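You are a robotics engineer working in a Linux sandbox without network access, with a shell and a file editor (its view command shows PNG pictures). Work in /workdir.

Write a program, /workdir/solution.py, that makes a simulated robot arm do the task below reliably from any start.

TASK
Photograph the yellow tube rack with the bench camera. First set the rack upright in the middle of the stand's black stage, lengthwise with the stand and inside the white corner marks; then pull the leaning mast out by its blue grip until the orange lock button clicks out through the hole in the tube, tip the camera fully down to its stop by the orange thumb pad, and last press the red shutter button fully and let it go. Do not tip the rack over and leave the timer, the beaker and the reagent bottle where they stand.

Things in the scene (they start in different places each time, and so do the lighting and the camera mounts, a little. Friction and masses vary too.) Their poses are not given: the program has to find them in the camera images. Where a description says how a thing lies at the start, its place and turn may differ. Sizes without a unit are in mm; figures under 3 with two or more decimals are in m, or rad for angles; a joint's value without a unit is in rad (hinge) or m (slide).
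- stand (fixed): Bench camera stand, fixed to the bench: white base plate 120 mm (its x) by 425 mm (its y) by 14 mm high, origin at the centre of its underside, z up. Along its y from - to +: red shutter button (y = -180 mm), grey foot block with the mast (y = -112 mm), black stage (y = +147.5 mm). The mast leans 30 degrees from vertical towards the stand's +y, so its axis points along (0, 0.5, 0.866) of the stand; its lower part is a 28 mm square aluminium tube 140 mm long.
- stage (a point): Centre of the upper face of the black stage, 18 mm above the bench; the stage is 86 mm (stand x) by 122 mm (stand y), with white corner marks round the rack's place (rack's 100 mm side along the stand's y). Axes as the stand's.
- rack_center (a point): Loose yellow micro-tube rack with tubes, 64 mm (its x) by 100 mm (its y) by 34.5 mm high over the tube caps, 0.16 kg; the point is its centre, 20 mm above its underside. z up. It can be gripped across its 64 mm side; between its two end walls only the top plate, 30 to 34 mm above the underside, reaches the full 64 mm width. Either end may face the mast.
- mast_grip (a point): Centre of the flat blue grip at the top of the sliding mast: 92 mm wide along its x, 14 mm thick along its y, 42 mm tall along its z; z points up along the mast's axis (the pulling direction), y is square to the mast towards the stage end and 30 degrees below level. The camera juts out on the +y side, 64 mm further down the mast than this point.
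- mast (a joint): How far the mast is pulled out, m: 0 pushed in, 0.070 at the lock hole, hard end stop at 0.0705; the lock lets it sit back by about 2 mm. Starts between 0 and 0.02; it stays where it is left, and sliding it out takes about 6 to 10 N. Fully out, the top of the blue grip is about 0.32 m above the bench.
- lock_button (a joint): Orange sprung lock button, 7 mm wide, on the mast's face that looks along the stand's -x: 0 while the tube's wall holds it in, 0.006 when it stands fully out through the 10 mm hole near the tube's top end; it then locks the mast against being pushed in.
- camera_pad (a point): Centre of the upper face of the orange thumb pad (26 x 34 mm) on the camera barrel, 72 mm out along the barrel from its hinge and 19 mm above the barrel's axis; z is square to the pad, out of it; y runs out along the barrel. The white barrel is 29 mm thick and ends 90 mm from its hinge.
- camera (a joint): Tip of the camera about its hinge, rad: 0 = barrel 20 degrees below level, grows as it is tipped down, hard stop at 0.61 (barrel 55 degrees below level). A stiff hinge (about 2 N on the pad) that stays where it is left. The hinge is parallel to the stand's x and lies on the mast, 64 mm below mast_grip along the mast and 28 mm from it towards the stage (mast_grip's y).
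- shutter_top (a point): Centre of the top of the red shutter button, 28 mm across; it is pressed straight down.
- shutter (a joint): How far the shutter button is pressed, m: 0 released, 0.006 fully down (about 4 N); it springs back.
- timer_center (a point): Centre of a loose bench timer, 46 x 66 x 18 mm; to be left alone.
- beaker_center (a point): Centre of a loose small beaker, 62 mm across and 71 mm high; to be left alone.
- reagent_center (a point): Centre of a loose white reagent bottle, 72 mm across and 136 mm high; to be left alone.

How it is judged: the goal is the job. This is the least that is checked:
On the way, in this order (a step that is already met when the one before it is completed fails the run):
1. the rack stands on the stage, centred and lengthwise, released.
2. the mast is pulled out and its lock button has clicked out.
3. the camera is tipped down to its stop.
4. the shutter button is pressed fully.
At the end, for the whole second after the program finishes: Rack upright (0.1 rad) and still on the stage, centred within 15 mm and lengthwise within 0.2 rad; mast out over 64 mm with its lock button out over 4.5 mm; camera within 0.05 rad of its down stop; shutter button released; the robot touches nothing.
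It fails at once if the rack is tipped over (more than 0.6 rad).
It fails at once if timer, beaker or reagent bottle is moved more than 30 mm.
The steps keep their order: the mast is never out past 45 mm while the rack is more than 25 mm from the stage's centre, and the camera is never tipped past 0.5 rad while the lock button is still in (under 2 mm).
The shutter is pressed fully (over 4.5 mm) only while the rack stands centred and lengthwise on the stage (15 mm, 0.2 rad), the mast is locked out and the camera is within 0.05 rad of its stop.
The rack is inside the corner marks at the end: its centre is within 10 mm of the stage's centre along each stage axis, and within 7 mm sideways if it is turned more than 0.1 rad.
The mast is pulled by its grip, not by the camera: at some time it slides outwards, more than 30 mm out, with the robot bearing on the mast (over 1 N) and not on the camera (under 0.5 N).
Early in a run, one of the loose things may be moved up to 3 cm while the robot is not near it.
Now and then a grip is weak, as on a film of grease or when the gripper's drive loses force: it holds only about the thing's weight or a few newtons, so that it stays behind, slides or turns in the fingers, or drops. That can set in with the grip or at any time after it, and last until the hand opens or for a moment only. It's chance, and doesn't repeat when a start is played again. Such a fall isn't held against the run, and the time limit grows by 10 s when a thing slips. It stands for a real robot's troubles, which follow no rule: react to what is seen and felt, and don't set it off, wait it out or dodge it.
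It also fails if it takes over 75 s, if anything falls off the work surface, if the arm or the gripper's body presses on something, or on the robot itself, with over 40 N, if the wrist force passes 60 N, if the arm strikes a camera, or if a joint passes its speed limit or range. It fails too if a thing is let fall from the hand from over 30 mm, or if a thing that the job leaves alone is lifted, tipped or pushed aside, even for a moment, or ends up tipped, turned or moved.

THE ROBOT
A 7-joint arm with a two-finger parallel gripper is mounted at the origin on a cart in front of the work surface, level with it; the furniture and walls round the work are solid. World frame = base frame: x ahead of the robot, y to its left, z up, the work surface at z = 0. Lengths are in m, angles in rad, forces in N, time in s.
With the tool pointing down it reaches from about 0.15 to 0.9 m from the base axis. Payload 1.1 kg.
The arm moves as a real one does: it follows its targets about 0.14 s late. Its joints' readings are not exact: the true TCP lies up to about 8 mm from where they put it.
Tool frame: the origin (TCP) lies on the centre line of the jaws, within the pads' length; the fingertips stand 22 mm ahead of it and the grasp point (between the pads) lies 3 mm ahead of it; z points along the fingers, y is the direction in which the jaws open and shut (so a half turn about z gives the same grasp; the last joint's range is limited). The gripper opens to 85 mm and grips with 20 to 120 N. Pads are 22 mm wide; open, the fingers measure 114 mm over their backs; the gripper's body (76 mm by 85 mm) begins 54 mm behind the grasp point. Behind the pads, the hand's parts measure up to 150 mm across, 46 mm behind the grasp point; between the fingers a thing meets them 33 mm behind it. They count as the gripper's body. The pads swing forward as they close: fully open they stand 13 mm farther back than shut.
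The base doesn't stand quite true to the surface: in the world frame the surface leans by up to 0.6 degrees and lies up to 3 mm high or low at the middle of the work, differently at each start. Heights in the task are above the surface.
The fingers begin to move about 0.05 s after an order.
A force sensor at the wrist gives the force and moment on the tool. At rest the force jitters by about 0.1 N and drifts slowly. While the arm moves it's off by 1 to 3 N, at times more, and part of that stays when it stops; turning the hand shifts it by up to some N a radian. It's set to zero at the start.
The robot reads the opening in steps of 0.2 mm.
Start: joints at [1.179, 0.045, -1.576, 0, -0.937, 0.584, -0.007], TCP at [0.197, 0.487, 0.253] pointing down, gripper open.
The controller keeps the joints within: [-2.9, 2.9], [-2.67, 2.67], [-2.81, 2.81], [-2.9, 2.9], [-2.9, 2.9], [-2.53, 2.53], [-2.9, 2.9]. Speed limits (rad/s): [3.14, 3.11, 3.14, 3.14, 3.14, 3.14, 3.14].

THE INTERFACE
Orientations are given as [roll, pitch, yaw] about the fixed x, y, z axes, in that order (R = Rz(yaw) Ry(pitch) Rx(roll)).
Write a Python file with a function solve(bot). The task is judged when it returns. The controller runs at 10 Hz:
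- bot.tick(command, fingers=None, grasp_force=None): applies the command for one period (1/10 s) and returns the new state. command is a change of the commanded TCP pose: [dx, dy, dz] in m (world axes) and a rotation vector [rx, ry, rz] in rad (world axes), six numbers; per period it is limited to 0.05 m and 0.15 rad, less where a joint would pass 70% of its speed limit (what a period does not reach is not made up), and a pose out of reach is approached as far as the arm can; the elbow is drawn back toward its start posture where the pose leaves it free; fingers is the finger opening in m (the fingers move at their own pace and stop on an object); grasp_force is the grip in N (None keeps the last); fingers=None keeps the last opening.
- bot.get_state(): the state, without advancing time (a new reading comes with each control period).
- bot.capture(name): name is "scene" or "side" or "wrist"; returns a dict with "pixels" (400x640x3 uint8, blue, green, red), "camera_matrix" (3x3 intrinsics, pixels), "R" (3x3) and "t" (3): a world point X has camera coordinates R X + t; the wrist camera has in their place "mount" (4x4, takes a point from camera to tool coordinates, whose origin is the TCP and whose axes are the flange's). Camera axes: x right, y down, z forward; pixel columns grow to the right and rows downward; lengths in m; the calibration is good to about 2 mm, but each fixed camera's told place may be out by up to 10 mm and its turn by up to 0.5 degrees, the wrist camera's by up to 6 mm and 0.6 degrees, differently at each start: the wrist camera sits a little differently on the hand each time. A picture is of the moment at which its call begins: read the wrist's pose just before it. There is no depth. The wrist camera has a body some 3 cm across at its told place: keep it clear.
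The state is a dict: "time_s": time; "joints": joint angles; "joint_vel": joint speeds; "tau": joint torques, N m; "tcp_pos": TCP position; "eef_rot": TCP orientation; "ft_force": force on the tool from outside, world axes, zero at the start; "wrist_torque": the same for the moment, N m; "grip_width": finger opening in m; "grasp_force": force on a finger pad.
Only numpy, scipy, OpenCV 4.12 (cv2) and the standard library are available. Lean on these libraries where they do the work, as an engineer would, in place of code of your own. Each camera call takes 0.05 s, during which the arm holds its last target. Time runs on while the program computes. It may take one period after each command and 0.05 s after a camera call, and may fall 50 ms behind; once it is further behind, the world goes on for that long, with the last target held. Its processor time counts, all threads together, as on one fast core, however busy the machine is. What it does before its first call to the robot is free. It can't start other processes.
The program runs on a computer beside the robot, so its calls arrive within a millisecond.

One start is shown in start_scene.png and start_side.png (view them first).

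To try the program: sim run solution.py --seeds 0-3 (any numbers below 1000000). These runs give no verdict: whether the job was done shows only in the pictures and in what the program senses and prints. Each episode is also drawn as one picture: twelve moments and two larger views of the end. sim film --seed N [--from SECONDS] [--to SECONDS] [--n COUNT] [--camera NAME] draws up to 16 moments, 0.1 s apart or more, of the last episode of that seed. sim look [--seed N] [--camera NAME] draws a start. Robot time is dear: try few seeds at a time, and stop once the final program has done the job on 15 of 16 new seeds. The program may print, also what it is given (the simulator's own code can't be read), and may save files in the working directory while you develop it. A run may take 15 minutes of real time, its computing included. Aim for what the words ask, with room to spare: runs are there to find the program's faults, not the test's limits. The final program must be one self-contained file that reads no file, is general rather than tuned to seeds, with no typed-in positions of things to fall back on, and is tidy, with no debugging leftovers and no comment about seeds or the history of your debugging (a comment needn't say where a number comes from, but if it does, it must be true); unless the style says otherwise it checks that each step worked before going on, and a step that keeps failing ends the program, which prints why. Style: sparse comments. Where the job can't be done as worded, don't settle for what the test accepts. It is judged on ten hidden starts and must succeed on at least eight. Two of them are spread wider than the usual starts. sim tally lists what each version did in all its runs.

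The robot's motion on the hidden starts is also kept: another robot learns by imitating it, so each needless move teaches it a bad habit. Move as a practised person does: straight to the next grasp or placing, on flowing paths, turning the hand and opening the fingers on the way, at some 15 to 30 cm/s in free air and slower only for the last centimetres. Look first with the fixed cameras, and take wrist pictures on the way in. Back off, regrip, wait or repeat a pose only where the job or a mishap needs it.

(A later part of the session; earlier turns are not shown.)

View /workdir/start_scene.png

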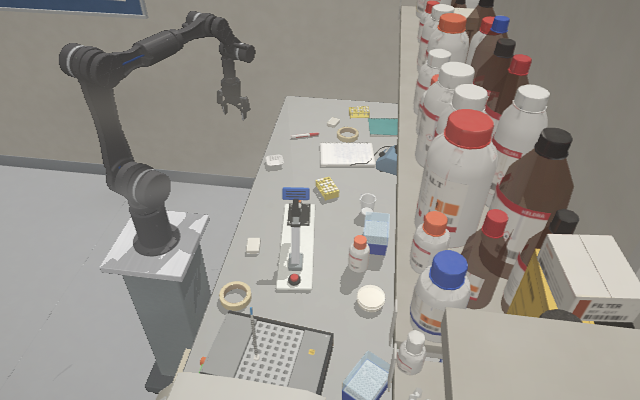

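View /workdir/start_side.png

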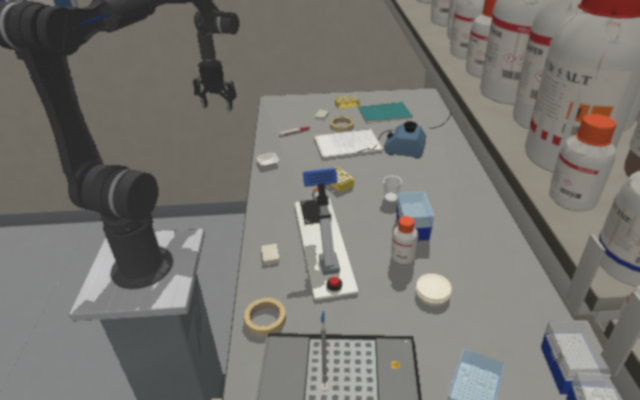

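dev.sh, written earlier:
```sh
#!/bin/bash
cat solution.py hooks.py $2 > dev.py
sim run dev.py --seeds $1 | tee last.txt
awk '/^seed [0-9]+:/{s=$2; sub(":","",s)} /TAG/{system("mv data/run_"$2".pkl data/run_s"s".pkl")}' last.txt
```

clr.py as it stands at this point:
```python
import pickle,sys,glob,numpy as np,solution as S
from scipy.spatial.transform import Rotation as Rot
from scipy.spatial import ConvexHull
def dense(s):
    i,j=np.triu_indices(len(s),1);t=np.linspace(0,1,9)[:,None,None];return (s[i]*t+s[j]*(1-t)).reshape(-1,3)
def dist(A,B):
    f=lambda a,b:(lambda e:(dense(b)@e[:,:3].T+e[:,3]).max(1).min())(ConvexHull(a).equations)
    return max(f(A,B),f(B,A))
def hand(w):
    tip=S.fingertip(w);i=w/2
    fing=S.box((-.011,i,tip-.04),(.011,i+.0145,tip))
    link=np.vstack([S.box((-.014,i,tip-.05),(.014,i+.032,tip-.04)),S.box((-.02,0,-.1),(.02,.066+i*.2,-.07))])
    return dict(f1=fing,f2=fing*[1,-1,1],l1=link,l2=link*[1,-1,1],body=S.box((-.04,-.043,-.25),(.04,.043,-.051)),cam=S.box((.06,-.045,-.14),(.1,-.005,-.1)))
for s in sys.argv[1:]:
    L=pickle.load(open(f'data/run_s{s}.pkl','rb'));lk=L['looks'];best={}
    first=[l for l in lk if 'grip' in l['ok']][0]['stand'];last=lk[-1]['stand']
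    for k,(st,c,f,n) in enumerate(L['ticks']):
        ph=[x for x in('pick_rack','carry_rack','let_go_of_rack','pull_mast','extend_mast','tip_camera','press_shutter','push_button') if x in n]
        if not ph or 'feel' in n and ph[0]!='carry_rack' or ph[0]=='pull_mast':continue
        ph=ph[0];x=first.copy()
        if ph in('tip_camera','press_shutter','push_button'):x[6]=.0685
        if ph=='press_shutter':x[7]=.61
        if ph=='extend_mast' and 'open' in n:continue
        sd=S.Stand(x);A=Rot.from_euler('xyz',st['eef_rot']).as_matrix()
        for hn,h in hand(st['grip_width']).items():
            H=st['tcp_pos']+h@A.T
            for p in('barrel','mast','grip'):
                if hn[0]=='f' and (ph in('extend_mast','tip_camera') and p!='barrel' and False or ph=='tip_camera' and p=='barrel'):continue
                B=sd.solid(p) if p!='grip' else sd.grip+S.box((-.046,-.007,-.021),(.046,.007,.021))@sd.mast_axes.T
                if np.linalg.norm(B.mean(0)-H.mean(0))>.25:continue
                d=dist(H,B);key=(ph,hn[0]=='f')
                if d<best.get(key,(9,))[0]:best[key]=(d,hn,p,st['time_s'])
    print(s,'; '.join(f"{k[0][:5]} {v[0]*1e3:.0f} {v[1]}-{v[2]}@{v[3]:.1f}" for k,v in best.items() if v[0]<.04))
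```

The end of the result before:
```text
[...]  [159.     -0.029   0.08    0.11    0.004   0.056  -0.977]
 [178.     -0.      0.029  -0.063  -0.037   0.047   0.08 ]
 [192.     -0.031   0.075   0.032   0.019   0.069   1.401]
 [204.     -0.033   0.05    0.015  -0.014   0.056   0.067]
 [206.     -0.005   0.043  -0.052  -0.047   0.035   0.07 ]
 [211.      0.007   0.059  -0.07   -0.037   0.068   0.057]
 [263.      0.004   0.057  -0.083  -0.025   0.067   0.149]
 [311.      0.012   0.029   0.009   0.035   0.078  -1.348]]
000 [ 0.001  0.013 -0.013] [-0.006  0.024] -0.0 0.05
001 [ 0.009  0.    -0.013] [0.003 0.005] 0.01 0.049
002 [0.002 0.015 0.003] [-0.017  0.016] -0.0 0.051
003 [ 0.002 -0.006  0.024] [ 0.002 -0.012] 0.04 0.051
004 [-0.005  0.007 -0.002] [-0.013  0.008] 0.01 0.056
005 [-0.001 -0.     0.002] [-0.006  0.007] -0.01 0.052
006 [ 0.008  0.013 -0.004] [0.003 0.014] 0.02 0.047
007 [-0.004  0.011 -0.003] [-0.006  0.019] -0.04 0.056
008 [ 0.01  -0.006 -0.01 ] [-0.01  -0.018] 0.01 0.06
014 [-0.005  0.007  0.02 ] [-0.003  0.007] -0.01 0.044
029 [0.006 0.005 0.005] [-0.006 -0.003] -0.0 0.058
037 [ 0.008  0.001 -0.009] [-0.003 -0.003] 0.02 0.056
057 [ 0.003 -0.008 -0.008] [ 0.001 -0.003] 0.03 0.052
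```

```bash
cd /workdir; for s in 281 315 12 253 65; do ./dev.sh $s-$s | grep -v -e drawn -e TAG -e '^1 run' -e printed; done; sed -i "s/ph=='tip_camera' and p=='barrel'/ph=='tip_camera' and p=='barrel'/; s/if ph=='press_shutter':x\[7\]=.61/if ph=='press_shutter' or ph=='tip_camera' and any('feel' in t[3] for t in L['ticks'][k-5:k]) and st['grip_width']<.003:x[7]=.61/" clr.py; python3 clr.py 281 315 12 253 65; sim tally | tail -3
```

```text
seed 281: ran (21.2 s)
  peaks (forces smoothed over 0.04 s; joint_speed as a share of its limit): {'wrist_N': 21.38, 'joint_speed': 0.39}
      feel t=5.7 carry_rack True free=0.0 went=4.8 F=9.1
      placed True [ 0.2  1.1 31.8] 0.003
      feel t=11.1 pull_mast True free=62.4 went=71.5 F=19.8
      feel t=11.8 pull_mast True free=4.0 went=2.5 F=12.0
      feel t=15.2 tip_camera True free=46.4 went=54.9 F=13.0
      feel t=19.2 push_button True free=22.0 went=29.2 F=14.1
    Rack placed, mast locked, camera down, shutter pressed.
seed 315: ran (20.8 s)
  peaks (forces smoothed over 0.04 s; joint_speed as a share of its limit): {'wrist_N': 20.36, 'joint_speed': 0.4}
      feel t=6.0 carry_rack True free=0.0 went=2.5 F=8.1
      placed True [-0.3  1.7 34.4] 0.002
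      feel t=10.9 pull_mast True free=46.6 went=52.3 F=19.2
      feel t=11.5 pull_mast True free=4.0 went=2.5 F=13.7
      feel t=14.8 tip_camera True free=38.1 went=45.3 F=13.1
      feel t=18.8 push_button True free=22.0 went=29.6 F=12.1
    Rack placed, mast locked, camera down, shutter pressed.
seed 12: ran (21.85 s)
  peaks (forces smoothed over 0.04 s; joint_speed as a share of its limit): {'wrist_N': 22.67, 'joint_speed': 0.39}
      feel t=6.5 carry_rack True free=0.0 went=4.5 F=10.0
      placed True [ 0.   0.7 32.4] -0.004
      feel t=11.7 pull_mast True free=50.7 went=58.4 F=21.7
      feel t=12.3 pull_mast True free=4.0 went=2.5 F=11.9
      feel t=15.7 tip_camera True free=38.1 went=46.9 F=11.1
      feel t=19.9 push_button True free=22.0 went=30.0 F=16.8
    Rack placed, mast locked, camera down, shutter pressed.
seed 253: ran (23.0 s)
  peaks (forces smoothed over 0.04 s; joint_speed as a share of its limit): {'wrist_N': 18.41, 'joint_speed': 0.42}
      feel t=7.5 carry_rack True free=0.0 went=4.4 F=11.3
      placed True [ 0.6  0.7 32.8] -0.003
      feel t=13.3 pull_mast True free=62.7 went=70.0 F=18.2
      feel t=13.8 pull_mast True free=4.0 went=2.5 F=13.8
      feel t=17.1 tip_camera True free=40.1 went=48.3 F=13.2
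      feel t=21.1 push_button True free=22.0 went=28.3 F=10.8
    Rack placed, mast locked, camera down, shutter pressed.
seed 65: ran (21.45 s)
  peaks (forces smoothed over 0.04 s; joint_speed as a share of its limit): {'wrist_N': 20.72, 'joint_speed': 0.41}
      feel t=5.9 carry_rack True free=0.0 went=4.7 F=7.9
      placed True [ 1.   0.6 32.6] 0.003
      feel t=11.3 pull_mast True free=51.3 went=61.2 F=19.0
      feel t=12.1 pull_mast True free=4.0 went=2.5 F=13.3
      feel t=15.3 tip_camera True free=36.1 went=43.8 F=9.1
      feel t=19.4 push_button True free=22.0 went=30.4 F=14.6
    Rack placed, mast locked, camera down, shutter pressed.
281 carry 18 l1-barrel@4.2; let_g 33 body-barrel@6.3; exten 14 f1-grip@8.6; exten 21 l1-grip@8.9; tip_c 9 f1-grip@12.4; tip_c 13 l1-grip@12.1; press 18 f1-barrel@15.6; press 16 l2-mast@19.3
315 carry 33 body-barrel@5.3; let_g 28 body-barrel@6.7; exten 14 f1-grip@8.8; exten 22 l1-grip@9.2; tip_c 8 f1-grip@12.2; tip_c 12 l1-grip@11.8; press 20 f1-grip@15.9; press 11 l2-mast@18.9
12 carry 24 body-barrel@5.5; let_g 26 body-barrel@7.2; exten 14 f1-grip@9.4; exten 21 l1-grip@9.8; tip_c 9 f1-grip@13.0; tip_c 13 l1-grip@12.7; press 18 f1-barrel@16.1; press 16 l2-mast@19.9
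253 carry 26 body-barrel@6.4; let_g 31 body-barrel@8.2; exten 15 f1-grip@10.7; exten 21 l1-grip@10.8; tip_c 9 f1-grip@14.4; tip_c 13 l1-grip@14.1; press 17 f1-grip@18.3; press 16 l2-mast@21.2
65 carry 25 l1-barrel@4.4; let_g 30 body-barrel@6.6; exten 14 f1-grip@8.8; exten 20 l1-grip@9.2; tip_c 8 f1-grip@12.7; tip_c 14 l1-grip@12.3; press 23 f1-barrel@15.8; press 16 l2-mast@19.6
version 6, dev.py: 8 runs, on seeds 5-8,14,29,37,57; peak wrist force 31 N, highest fall 0 mm, largest shift of a thing to be left alone 0 mm
version 7, dev.py: 5 runs, on seeds 12,65,253,281,315; peak wrist force 23 N, highest fall 0 mm, largest shift of a thing to be left alone 0 mm
The program as it stands hasn't run.
```

```bash
cd /workdir; cat > tamper.py <<'E'

_init = Job.__init__
def init(self, bot):
    global JOB
    JOB = self; _init(self, bot)
Job.__init__ = init
TS = dict(r=0, m=0, n=0)
def tamper(rec, f, g):
    names = getattr(rec, 'names', [])
    if 'carry_rack' in names and TS['r'] < 2 and (TS['r'] or norm((JOB.arm.position - JOB.stand.point(STAGE))[:2]) < 0.105):
        TS['r'] += 1; return 0.075, g
    if 'pull_mast' in names and 'feel' in names:
        TS['n'] += 1
        if 4 < TS['n'] < 10: return 0.018, g
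    return f, g
E
./dev.sh 2-3 tamper.py; python3 show.py 2 t | awk '($1+0>3.5 && $1+0<9.5)'; python3 show.py 2 l | sed -n 7,22p;  python3 show.py 2 p "range(7,19)"; sim tally | tail -2
```

View /workdir/pics/f.png

```text
seed 2: ran (28.15 s)
  peaks (forces smoothed over 0.04 s; joint_speed as a share of its limit): {'wrist_N': 22.12, 'joint_speed': 0.39}
  printed:
      placed False [-83.1  42.9  20. ] -0.213
    The rack is not in its place; taking it again.
      feel t=10.3 carry_rack True free=0.0 went=4.8 F=6.8
      placed True [ 0.2  0.8 32.5] 0.001
      feel t=15.1 pull_mast False free=56.2 went=60.6 F=-0.4
    The mast has not locked; taking the grip again.
      feel t=17.9 pull_mast True free=29.5 went=38.1 F=21.2
      feel t=18.6 pull_mast True free=4.0 went=2.5 F=13.3
      feel t=22.0 tip_camera True free=42.2 went=50.5 F=13.6
      feel t=26.1 push_button True free=22.0 went=30.6 F=12.6
    Rack placed, mast locked, camera down, shutter pressed.
    TAG 1799227539674773256 maxcpu 0.035
seed 3: ran (28.85 s)
  peaks (forces smoothed over 0.04 s; joint_speed as a share of its limit): {'wrist_N': 20.28, 'joint_speed': 0.4}
  printed:
      placed False [-16.7  84.4  22.8] 0.245
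    The rack is not in its place; taking it again.
      feel t=10.4 carry_rack True free=0.0 went=4.5 F=10.3
      placed True [ 0.3  0.6 32.6] -0.005
      feel t=15.2 pull_mast False free=62.5 went=65.5 F=-0.4
    The mast has not locked; taking the grip again.
      feel t=18.9 pull_mast True free=44.8 went=54.3 F=18.3
      feel t=19.4 pull_mast True free=4.0 went=2.5 F=13.2
      feel t=22.7 tip_camera True free=37.0 went=45.5 F=11.4
      feel t=26.9 push_button True free=22.0 went=30.0 F=14.7
    Rack placed, mast locked, camera down, shutter pressed.
    TAG 1799227532292950126 maxcpu 0.035
seed 2 drawn, picture: /workdir/pics/film_46_2.png
seed 3 drawn, picture: /workdir/pics/film_46_3.png
2 run
 3.65 [-196.7  243.5   77.5] v=11.6 rot=0.05 [-1.2 -0.7 -1.9] 62.5 50 move carry_rack place_rack
 3.75 [-189.5  239.9   82.9] v= 9.7 rot=0.09 [-2.  -0.7 -2. ] 62.5 50 move carry_rack place_rack
 3.85 [-175.   234.5   88.2] v=16.3 rot=0.11 [-1.2 -0.5 -0.3] 62.5 50 move carry_rack place_rack
 3.95 [-157.   226.7   89.9] v=19.6 rot=0.11 [-0.1 -0.4 -1.4] 62.5 50 move carry_rack place_rack
 4.10 [-132.9  216.6   88.9] v=17.4 rot=0.11 [-0.4 -1.  -2.4] 62.5 50 move carry_rack place_rack
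 4.20 [-117.4  210.5   88.5] v=16.7 rot=0.11 [-1.1 -0.1 -1.8] 62.5 50 move carry_rack place_rack
 4.30 [-98.1 203.   88.1] v=20.8 rot=0.11 [ 0.5 -0.1 -2.2] 62.5 50 move carry_rack place_rack
 4.40 [-78.3 195.1  87.6] v=21.2 rot=0.11 [-0.7 -0.3 -2.4] 62.5 50 move carry_rack place_rack
 4.55 [-54.  185.1  86.8] v=17.6 rot=0.10 [-0.3  0.2 -0.2] 68.3 0 move carry_rack place_rack
 4.65 [-39.3 178.8  86.6] v=16.0 rot=0.08 [ 0.2 -0.3  0.7] 74.9 0 move carry_rack place_rack
 4.75 [-24.8 170.6  85.5] v=16.6 rot=0.00 [ 1.2 -0.4 -0.1] 69.3 0 close let_go_of_rack place_rack
 4.85 [-19.7 166.9  84.6] v= 6.4 rot=0.00 [ 0.5  0.1 -0.2] 54.9 0 close let_go_of_rack place_rack
 4.95 [-18.7 166.4  83.7] v= 1.5 rot=0.00 [-0.   0.2 -0.1] 39.5 0 close let_go_of_rack place_rack
 5.05 [-18.4 165.9  82.5] v= 1.2 rot=0.00 [-0.2  0.2 -0.1] 24.2 0 close let_go_of_rack place_rack
 5.15 [-18.1 165.4  81.7] v= 1.0 rot=0.00 [-0.  -0.1 -0.2] 9.1 0 close let_go_of_rack place_rack
 5.25 [-17.8 165.   81.2] v= 0.8 rot=0.00 [0.  0.2 0.1] 0.0 0 close let_go_of_rack place_rack
 5.35 [-17.7 164.7  80.9] v= 0.4 rot=0.00 [-0.1  0.2  0.3] 6.0 0 open let_go_of_rack place_rack
 5.45 [-17.5 164.6  80.8] v= 0.3 rot=0.00 [0.1 0.  0.2] 20.7 0 open let_go_of_rack place_rack
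 5.55 [-17.5 164.5  80.8] v= 0.1 rot=0.00 [-0.1 -0.   0.1] 35.8 0 open let_go_of_rack place_rack
 5.65 [-17.4 164.5  80.7] v= 0.1 rot=0.00 [-0.1  0.3  0. ] 50.7 0 open let_go_of_rack place_rack
 5.75 [-17.4 164.5  80.7] v= 0.0 rot=0.00 [-0.1 -0.1  0.2] 65.2 0 open let_go_of_rack place_rack
 5.85 [-17.4 164.5  80.7] v= 0.0 rot=0.00 [-0.1 -0.1  0.2] 79.1 0 open let_go_of_rack place_rack
 5.95 [-17.3 164.6  80.8] v= 0.1 rot=0.00 [-0.4  0.2  0.1] 85.1 0 move let_go_of_rack place_rack
 6.05 [-16.6 165.1  81.7] v= 1.2 rot=0.00 [-0.5  0.3  0.1] 85.1 0 move let_go_of_rack place_rack
 6.15 [-17.2 164.3  86.8] v= 5.2 rot=0.00 [-0.2  0.6 -1. ] 85.1 0 move let_go_of_rack place_rack
 6.25 [-16.9 164.2 100.1] v=13.3 rot=0.00 [ 0.1 -0.6 -0.5] 85.1 0 move let_go_of_rack place_rack
 6.35 [-15.8 164.8 117.9] v=17.8 rot=0.00 [-0.3  1.1  0.2] 85.1 0 finish place_rack
 6.45 [-15.2 165.9 134. ] v=16.1 rot=0.00 [0.3 0.1 1. ] 85.1 0 finish place_rack
 6.55 [-15.4 166.8 144.3] v=10.3 rot=0.00 [0.6 0.2 0.4] 85.1 0 finish place_rack
 6.75 [-17.2 167.9 148.8] v= 2.5 rot=0.01 [ 0.7  0.1 -0.3] 85.1 0 move pick_rack place_rack
 6.85 [-20.8 170.4 148.3] v= 4.4 rot=0.04 [1.4 0.2 0.9] 85.1 0 move pick_rack place_rack
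 6.95 [-30.5 172.8 142.6] v=11.5 rot=0.06 [ 1.1 -0.2  0.6] 85.1 0 move pick_rack place_rack
 7.10 [-51.4 178.7 131.1] v=16.4 rot=0.06 [0.1 0.  0.9] 85.1 0 move pick_rack place_rack
 7.20 [-64.1 183.5 121.2] v=16.8 rot=0.04 [ 0.1 -0.2  0.6] 85.1 0 move pick_rack place_rack
 7.35 [-80.4 187.9 104.5] v=15.8 rot=0.02 [-1.4  0.2  0.2] 85.1 0 move pick_rack place_rack
 7.45 [-82.6 190.2  95.7] v= 9.3 rot=0.01 [-0.4 -0.3  0.7] 85.1 0 move pick_rack place_rack
 7.55 [-82.3 191.2  82.7] v=13.1 rot=0.01 [0.2 0.  1. ] 85.1 0 move pick_rack place_rack
 7.65 [-82.5 190.1  66.7] v=16.0 rot=0.01 [-0.1 -0.5  0.1] 85.1 0 finish pick_rack place_rack
 7.75 [-83.  189.2  53.2] v=13.6 rot=0.00 [-0.2 -0.1 -0.8] 85.1 0 finish pick_rack place_rack
 7.85 [-83.2 188.8  44.5] v= 8.7 rot=0.00 [-0.5 -0.5 -0.3] 85.1 0 finish pick_rack place_rack
 7.95 [-83.1 189.   40.9] v= 3.6 rot=0.00 [-0.3 -0.2  0.1] 79.5 0 close pick_rack place_rack
 8.05 [-82.8 189.4  40.5] v= 0.7 rot=0.00 [ 0.  -0.   0.5] 65.8 0 close pick_rack place_rack
 8.15 [-82.4 189.6  40.7] v= 0.5 rot=0.00 [-1.   0.5  8.4] 62.7 47 close pick_rack place_rack
 8.25 [-82.4 189.6  40.7] v= 0.0 rot=0.00 [-1.3  0.3  8.3] 62.7 47 move carry_rack place_rack
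 8.40 [-82.4 189.6  40.8] v= 0.1 rot=0.00 [-0.6  0.3  4.6] 62.7 48 move carry_rack place_rack
 8.50 [-83.  188.5  43.4] v= 2.9 rot=0.00 [ 0.5 -0.  -2.9] 62.5 49 move carry_rack place_rack
 8.60 [-84.2 186.5  52.9] v= 9.8 rot=0.01 [ 0.2 -0.7 -2.9] 62.5 49 move carry_rack place_rack
 8.70 [-81.8 188.4  66.2] v=13.6 rot=0.03 [-0.6  0.4 -1.5] 62.5 49 move carry_rack place_rack
 8.85 [-71.9 185.4  78.1] v=10.5 rot=0.05 [-1.2  0.3 -1.3] 62.5 49 move carry_rack place_rack
 8.95 [-61.3 180.5  82.3] v=12.4 rot=0.06 [-1.4  0.4 -1.8] 62.5 49 move carry_rack place_rack
 9.05 [-46.  172.5  82.7] v=17.3 rot=0.06 [ 0.  -0.2 -1.3] 62.5 49 move carry_rack place_rack
 9.15 [-29.7 163.3  81.5] v=18.7 rot=0.05 [ 1.2 -0.6 -2.4] 62.5 49 move carry_rack place_rack
 9.25 [-15.2 155.3  79.6] v=16.6 rot=0.03 [ 1.   0.4 -2.1] 62.5 49 move carry_rack place_rack
 9.35 [ -4.9 150.1  77. ] v=11.9 rot=0.01 [ 1.3  0.3 -1.4] 62.5 49 move carry_rack place_rack
6  3.05 ('rack', 'stage') ['rack'] [ 0.5949  0.0829  0.      0.      0.     -0.1981  0.01    0.05  ] [12.4 14.3  5.1  7. ] [ 0.447   0.3467  0.027  -0.0028  0.0052  1.8857]
7  3.50 ('rack', 'stage') ['rack'] [ 0.5949  0.0829  0.      0.      0.     -0.1981  0.01    0.05  ] [12.4 14.4  5.2  7. ] [ 0.445   0.3462  0.0532 -0.0058  0.0061  1.8889]
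8  3.95 ('rack', 'stage') ['rack'] [ 0.5949  0.0829  0.      0.      0.     -0.1981  0.01    0.05  ] [12.5 14.5  5.4  7. ] [ 0.4843  0.3229  0.0823  0.0124 -0.0106  2.129 ]
9  4.40 ('rack', 'stage') ['rack', 'stage'] [ 0.5931  0.0676 -0.0048  0.002   0.0009 -0.202   0.01    0.05  ] [3.2 2.5 2.8 7. ] [ 0.5552  0.2756  0.0795  0.017  -0.0147  2.5485]
10  6.55 ('rack', 'stage') ['rack', 'stage'] [ 0.593   0.0677 -0.0059  0.0018  0.0008 -0.2038  0.01    0.05  ] [1.2 1.2 1.8 7. ] [ 0.5504  0.2711  0.0331 -0.0578 -0.1695  2.7228]
11  6.60 ('rack', 'stage') ['rack', 'stage'] [ 0.5929  0.0676 -0.0062  0.0022  0.0006 -0.204   0.01    0.05  ] [0.9 1.  1.5 7. ] [ 0.5501  0.2709  0.0323 -0.058  -0.1703  2.7242]
12  6.95 ('rack', 'stage') ['rack', 'stage'] [ 0.5928  0.0675 -0.0065  0.0012  0.0008 -0.2047  0.01    0.05  ] [1.3 1.2 1.6 7. ] [ 0.5502  0.2714  0.0319 -0.0678 -0.1851  2.7233]
13  7.20 ('rack',) ['rack'] [ 0.5928  0.0675 -0.0065  0.0012  0.0008 -0.2047  0.01    0.05  ] [1.6 1.6 1.9 7. ] [ 0.5495  0.2712  0.0318 -0.0881 -0.204   2.7314]
14  8.25 ('rack', 'stage') ['rack', 'stage'] [ 0.5934  0.0674 -0.0055 -0.0001  0.0002 -0.2041  0.01    0.05  ] [1.4 1.4 1.3 7. ] [ 0.5501  0.2712  0.0328 -0.0941 -0.2091  2.7345]
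15  8.70 ('rack', 'stage') ['rack', 'stage'] [ 0.5936  0.0672 -0.0056 -0.0002  0.0003 -0.2038  0.01    0.05  ] [1.4 1.3 1.3 7. ] [ 0.5507  0.27    0.0581 -0.0925 -0.2015  2.7494]
16  9.35 ('rack', 'stage') ['rack', 'stage'] [ 0.5932  0.0675 -0.0062 -0.0002  0.0005 -0.2032  0.01    0.05  ] [1.  0.9 1.3 7. ] [ 0.6183  0.2166  0.0681 -0.0131 -0.0332  2.9271]
17 11.00 ('rack', 'stage') ['rack', 'stage'] [ 0.5931  0.0675 -0.0061 -0.0001  0.0009 -0.2035  0.01    0.05  ] [1.2 1.  1.4 7. ] [0.6234 0.2128 0.0444 0.0023 0.0057 2.9392]
18 11.35 ('grip', 'pad', 'stage') ['stage'] [ 0.5931  0.0673 -0.0062 -0.0002  0.0011 -0.2052  0.01    0.05  ] [1.5 1.3 1.6 7. ] 
19 11.70 ('grip', 'pad', 'stage') ['pad', 'stage'] [ 0.5928  0.0672 -0.0068 -0.0004  0.0014 -0.2067  0.007   0.0731] [1.5 1.5 1.8 4. ] 
20 12.05 ('grip', 'pad', 'stage') ['pad', 'stage'] [ 0.5926  0.067  -0.0068 -0.0013  0.0017 -0.2081  0.007   0.0802] [1.6 1.5 2.  3.5] 
21 12.40 ('grip', 'pad', 'stage') ['grip', 'pad', 'stage'] [ 0.5921  0.0667 -0.007  -0.0014  0.0038 -0.2088  0.0065  0.0789] [1.5 1.4 2.  2.8] 
version 8, dev.py: 2 runs, on seeds 2-3; peak wrist force 22 N, highest fall 24 mm, largest shift of a thing to be left alone 0 mm
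The program as it stands hasn't run.
```

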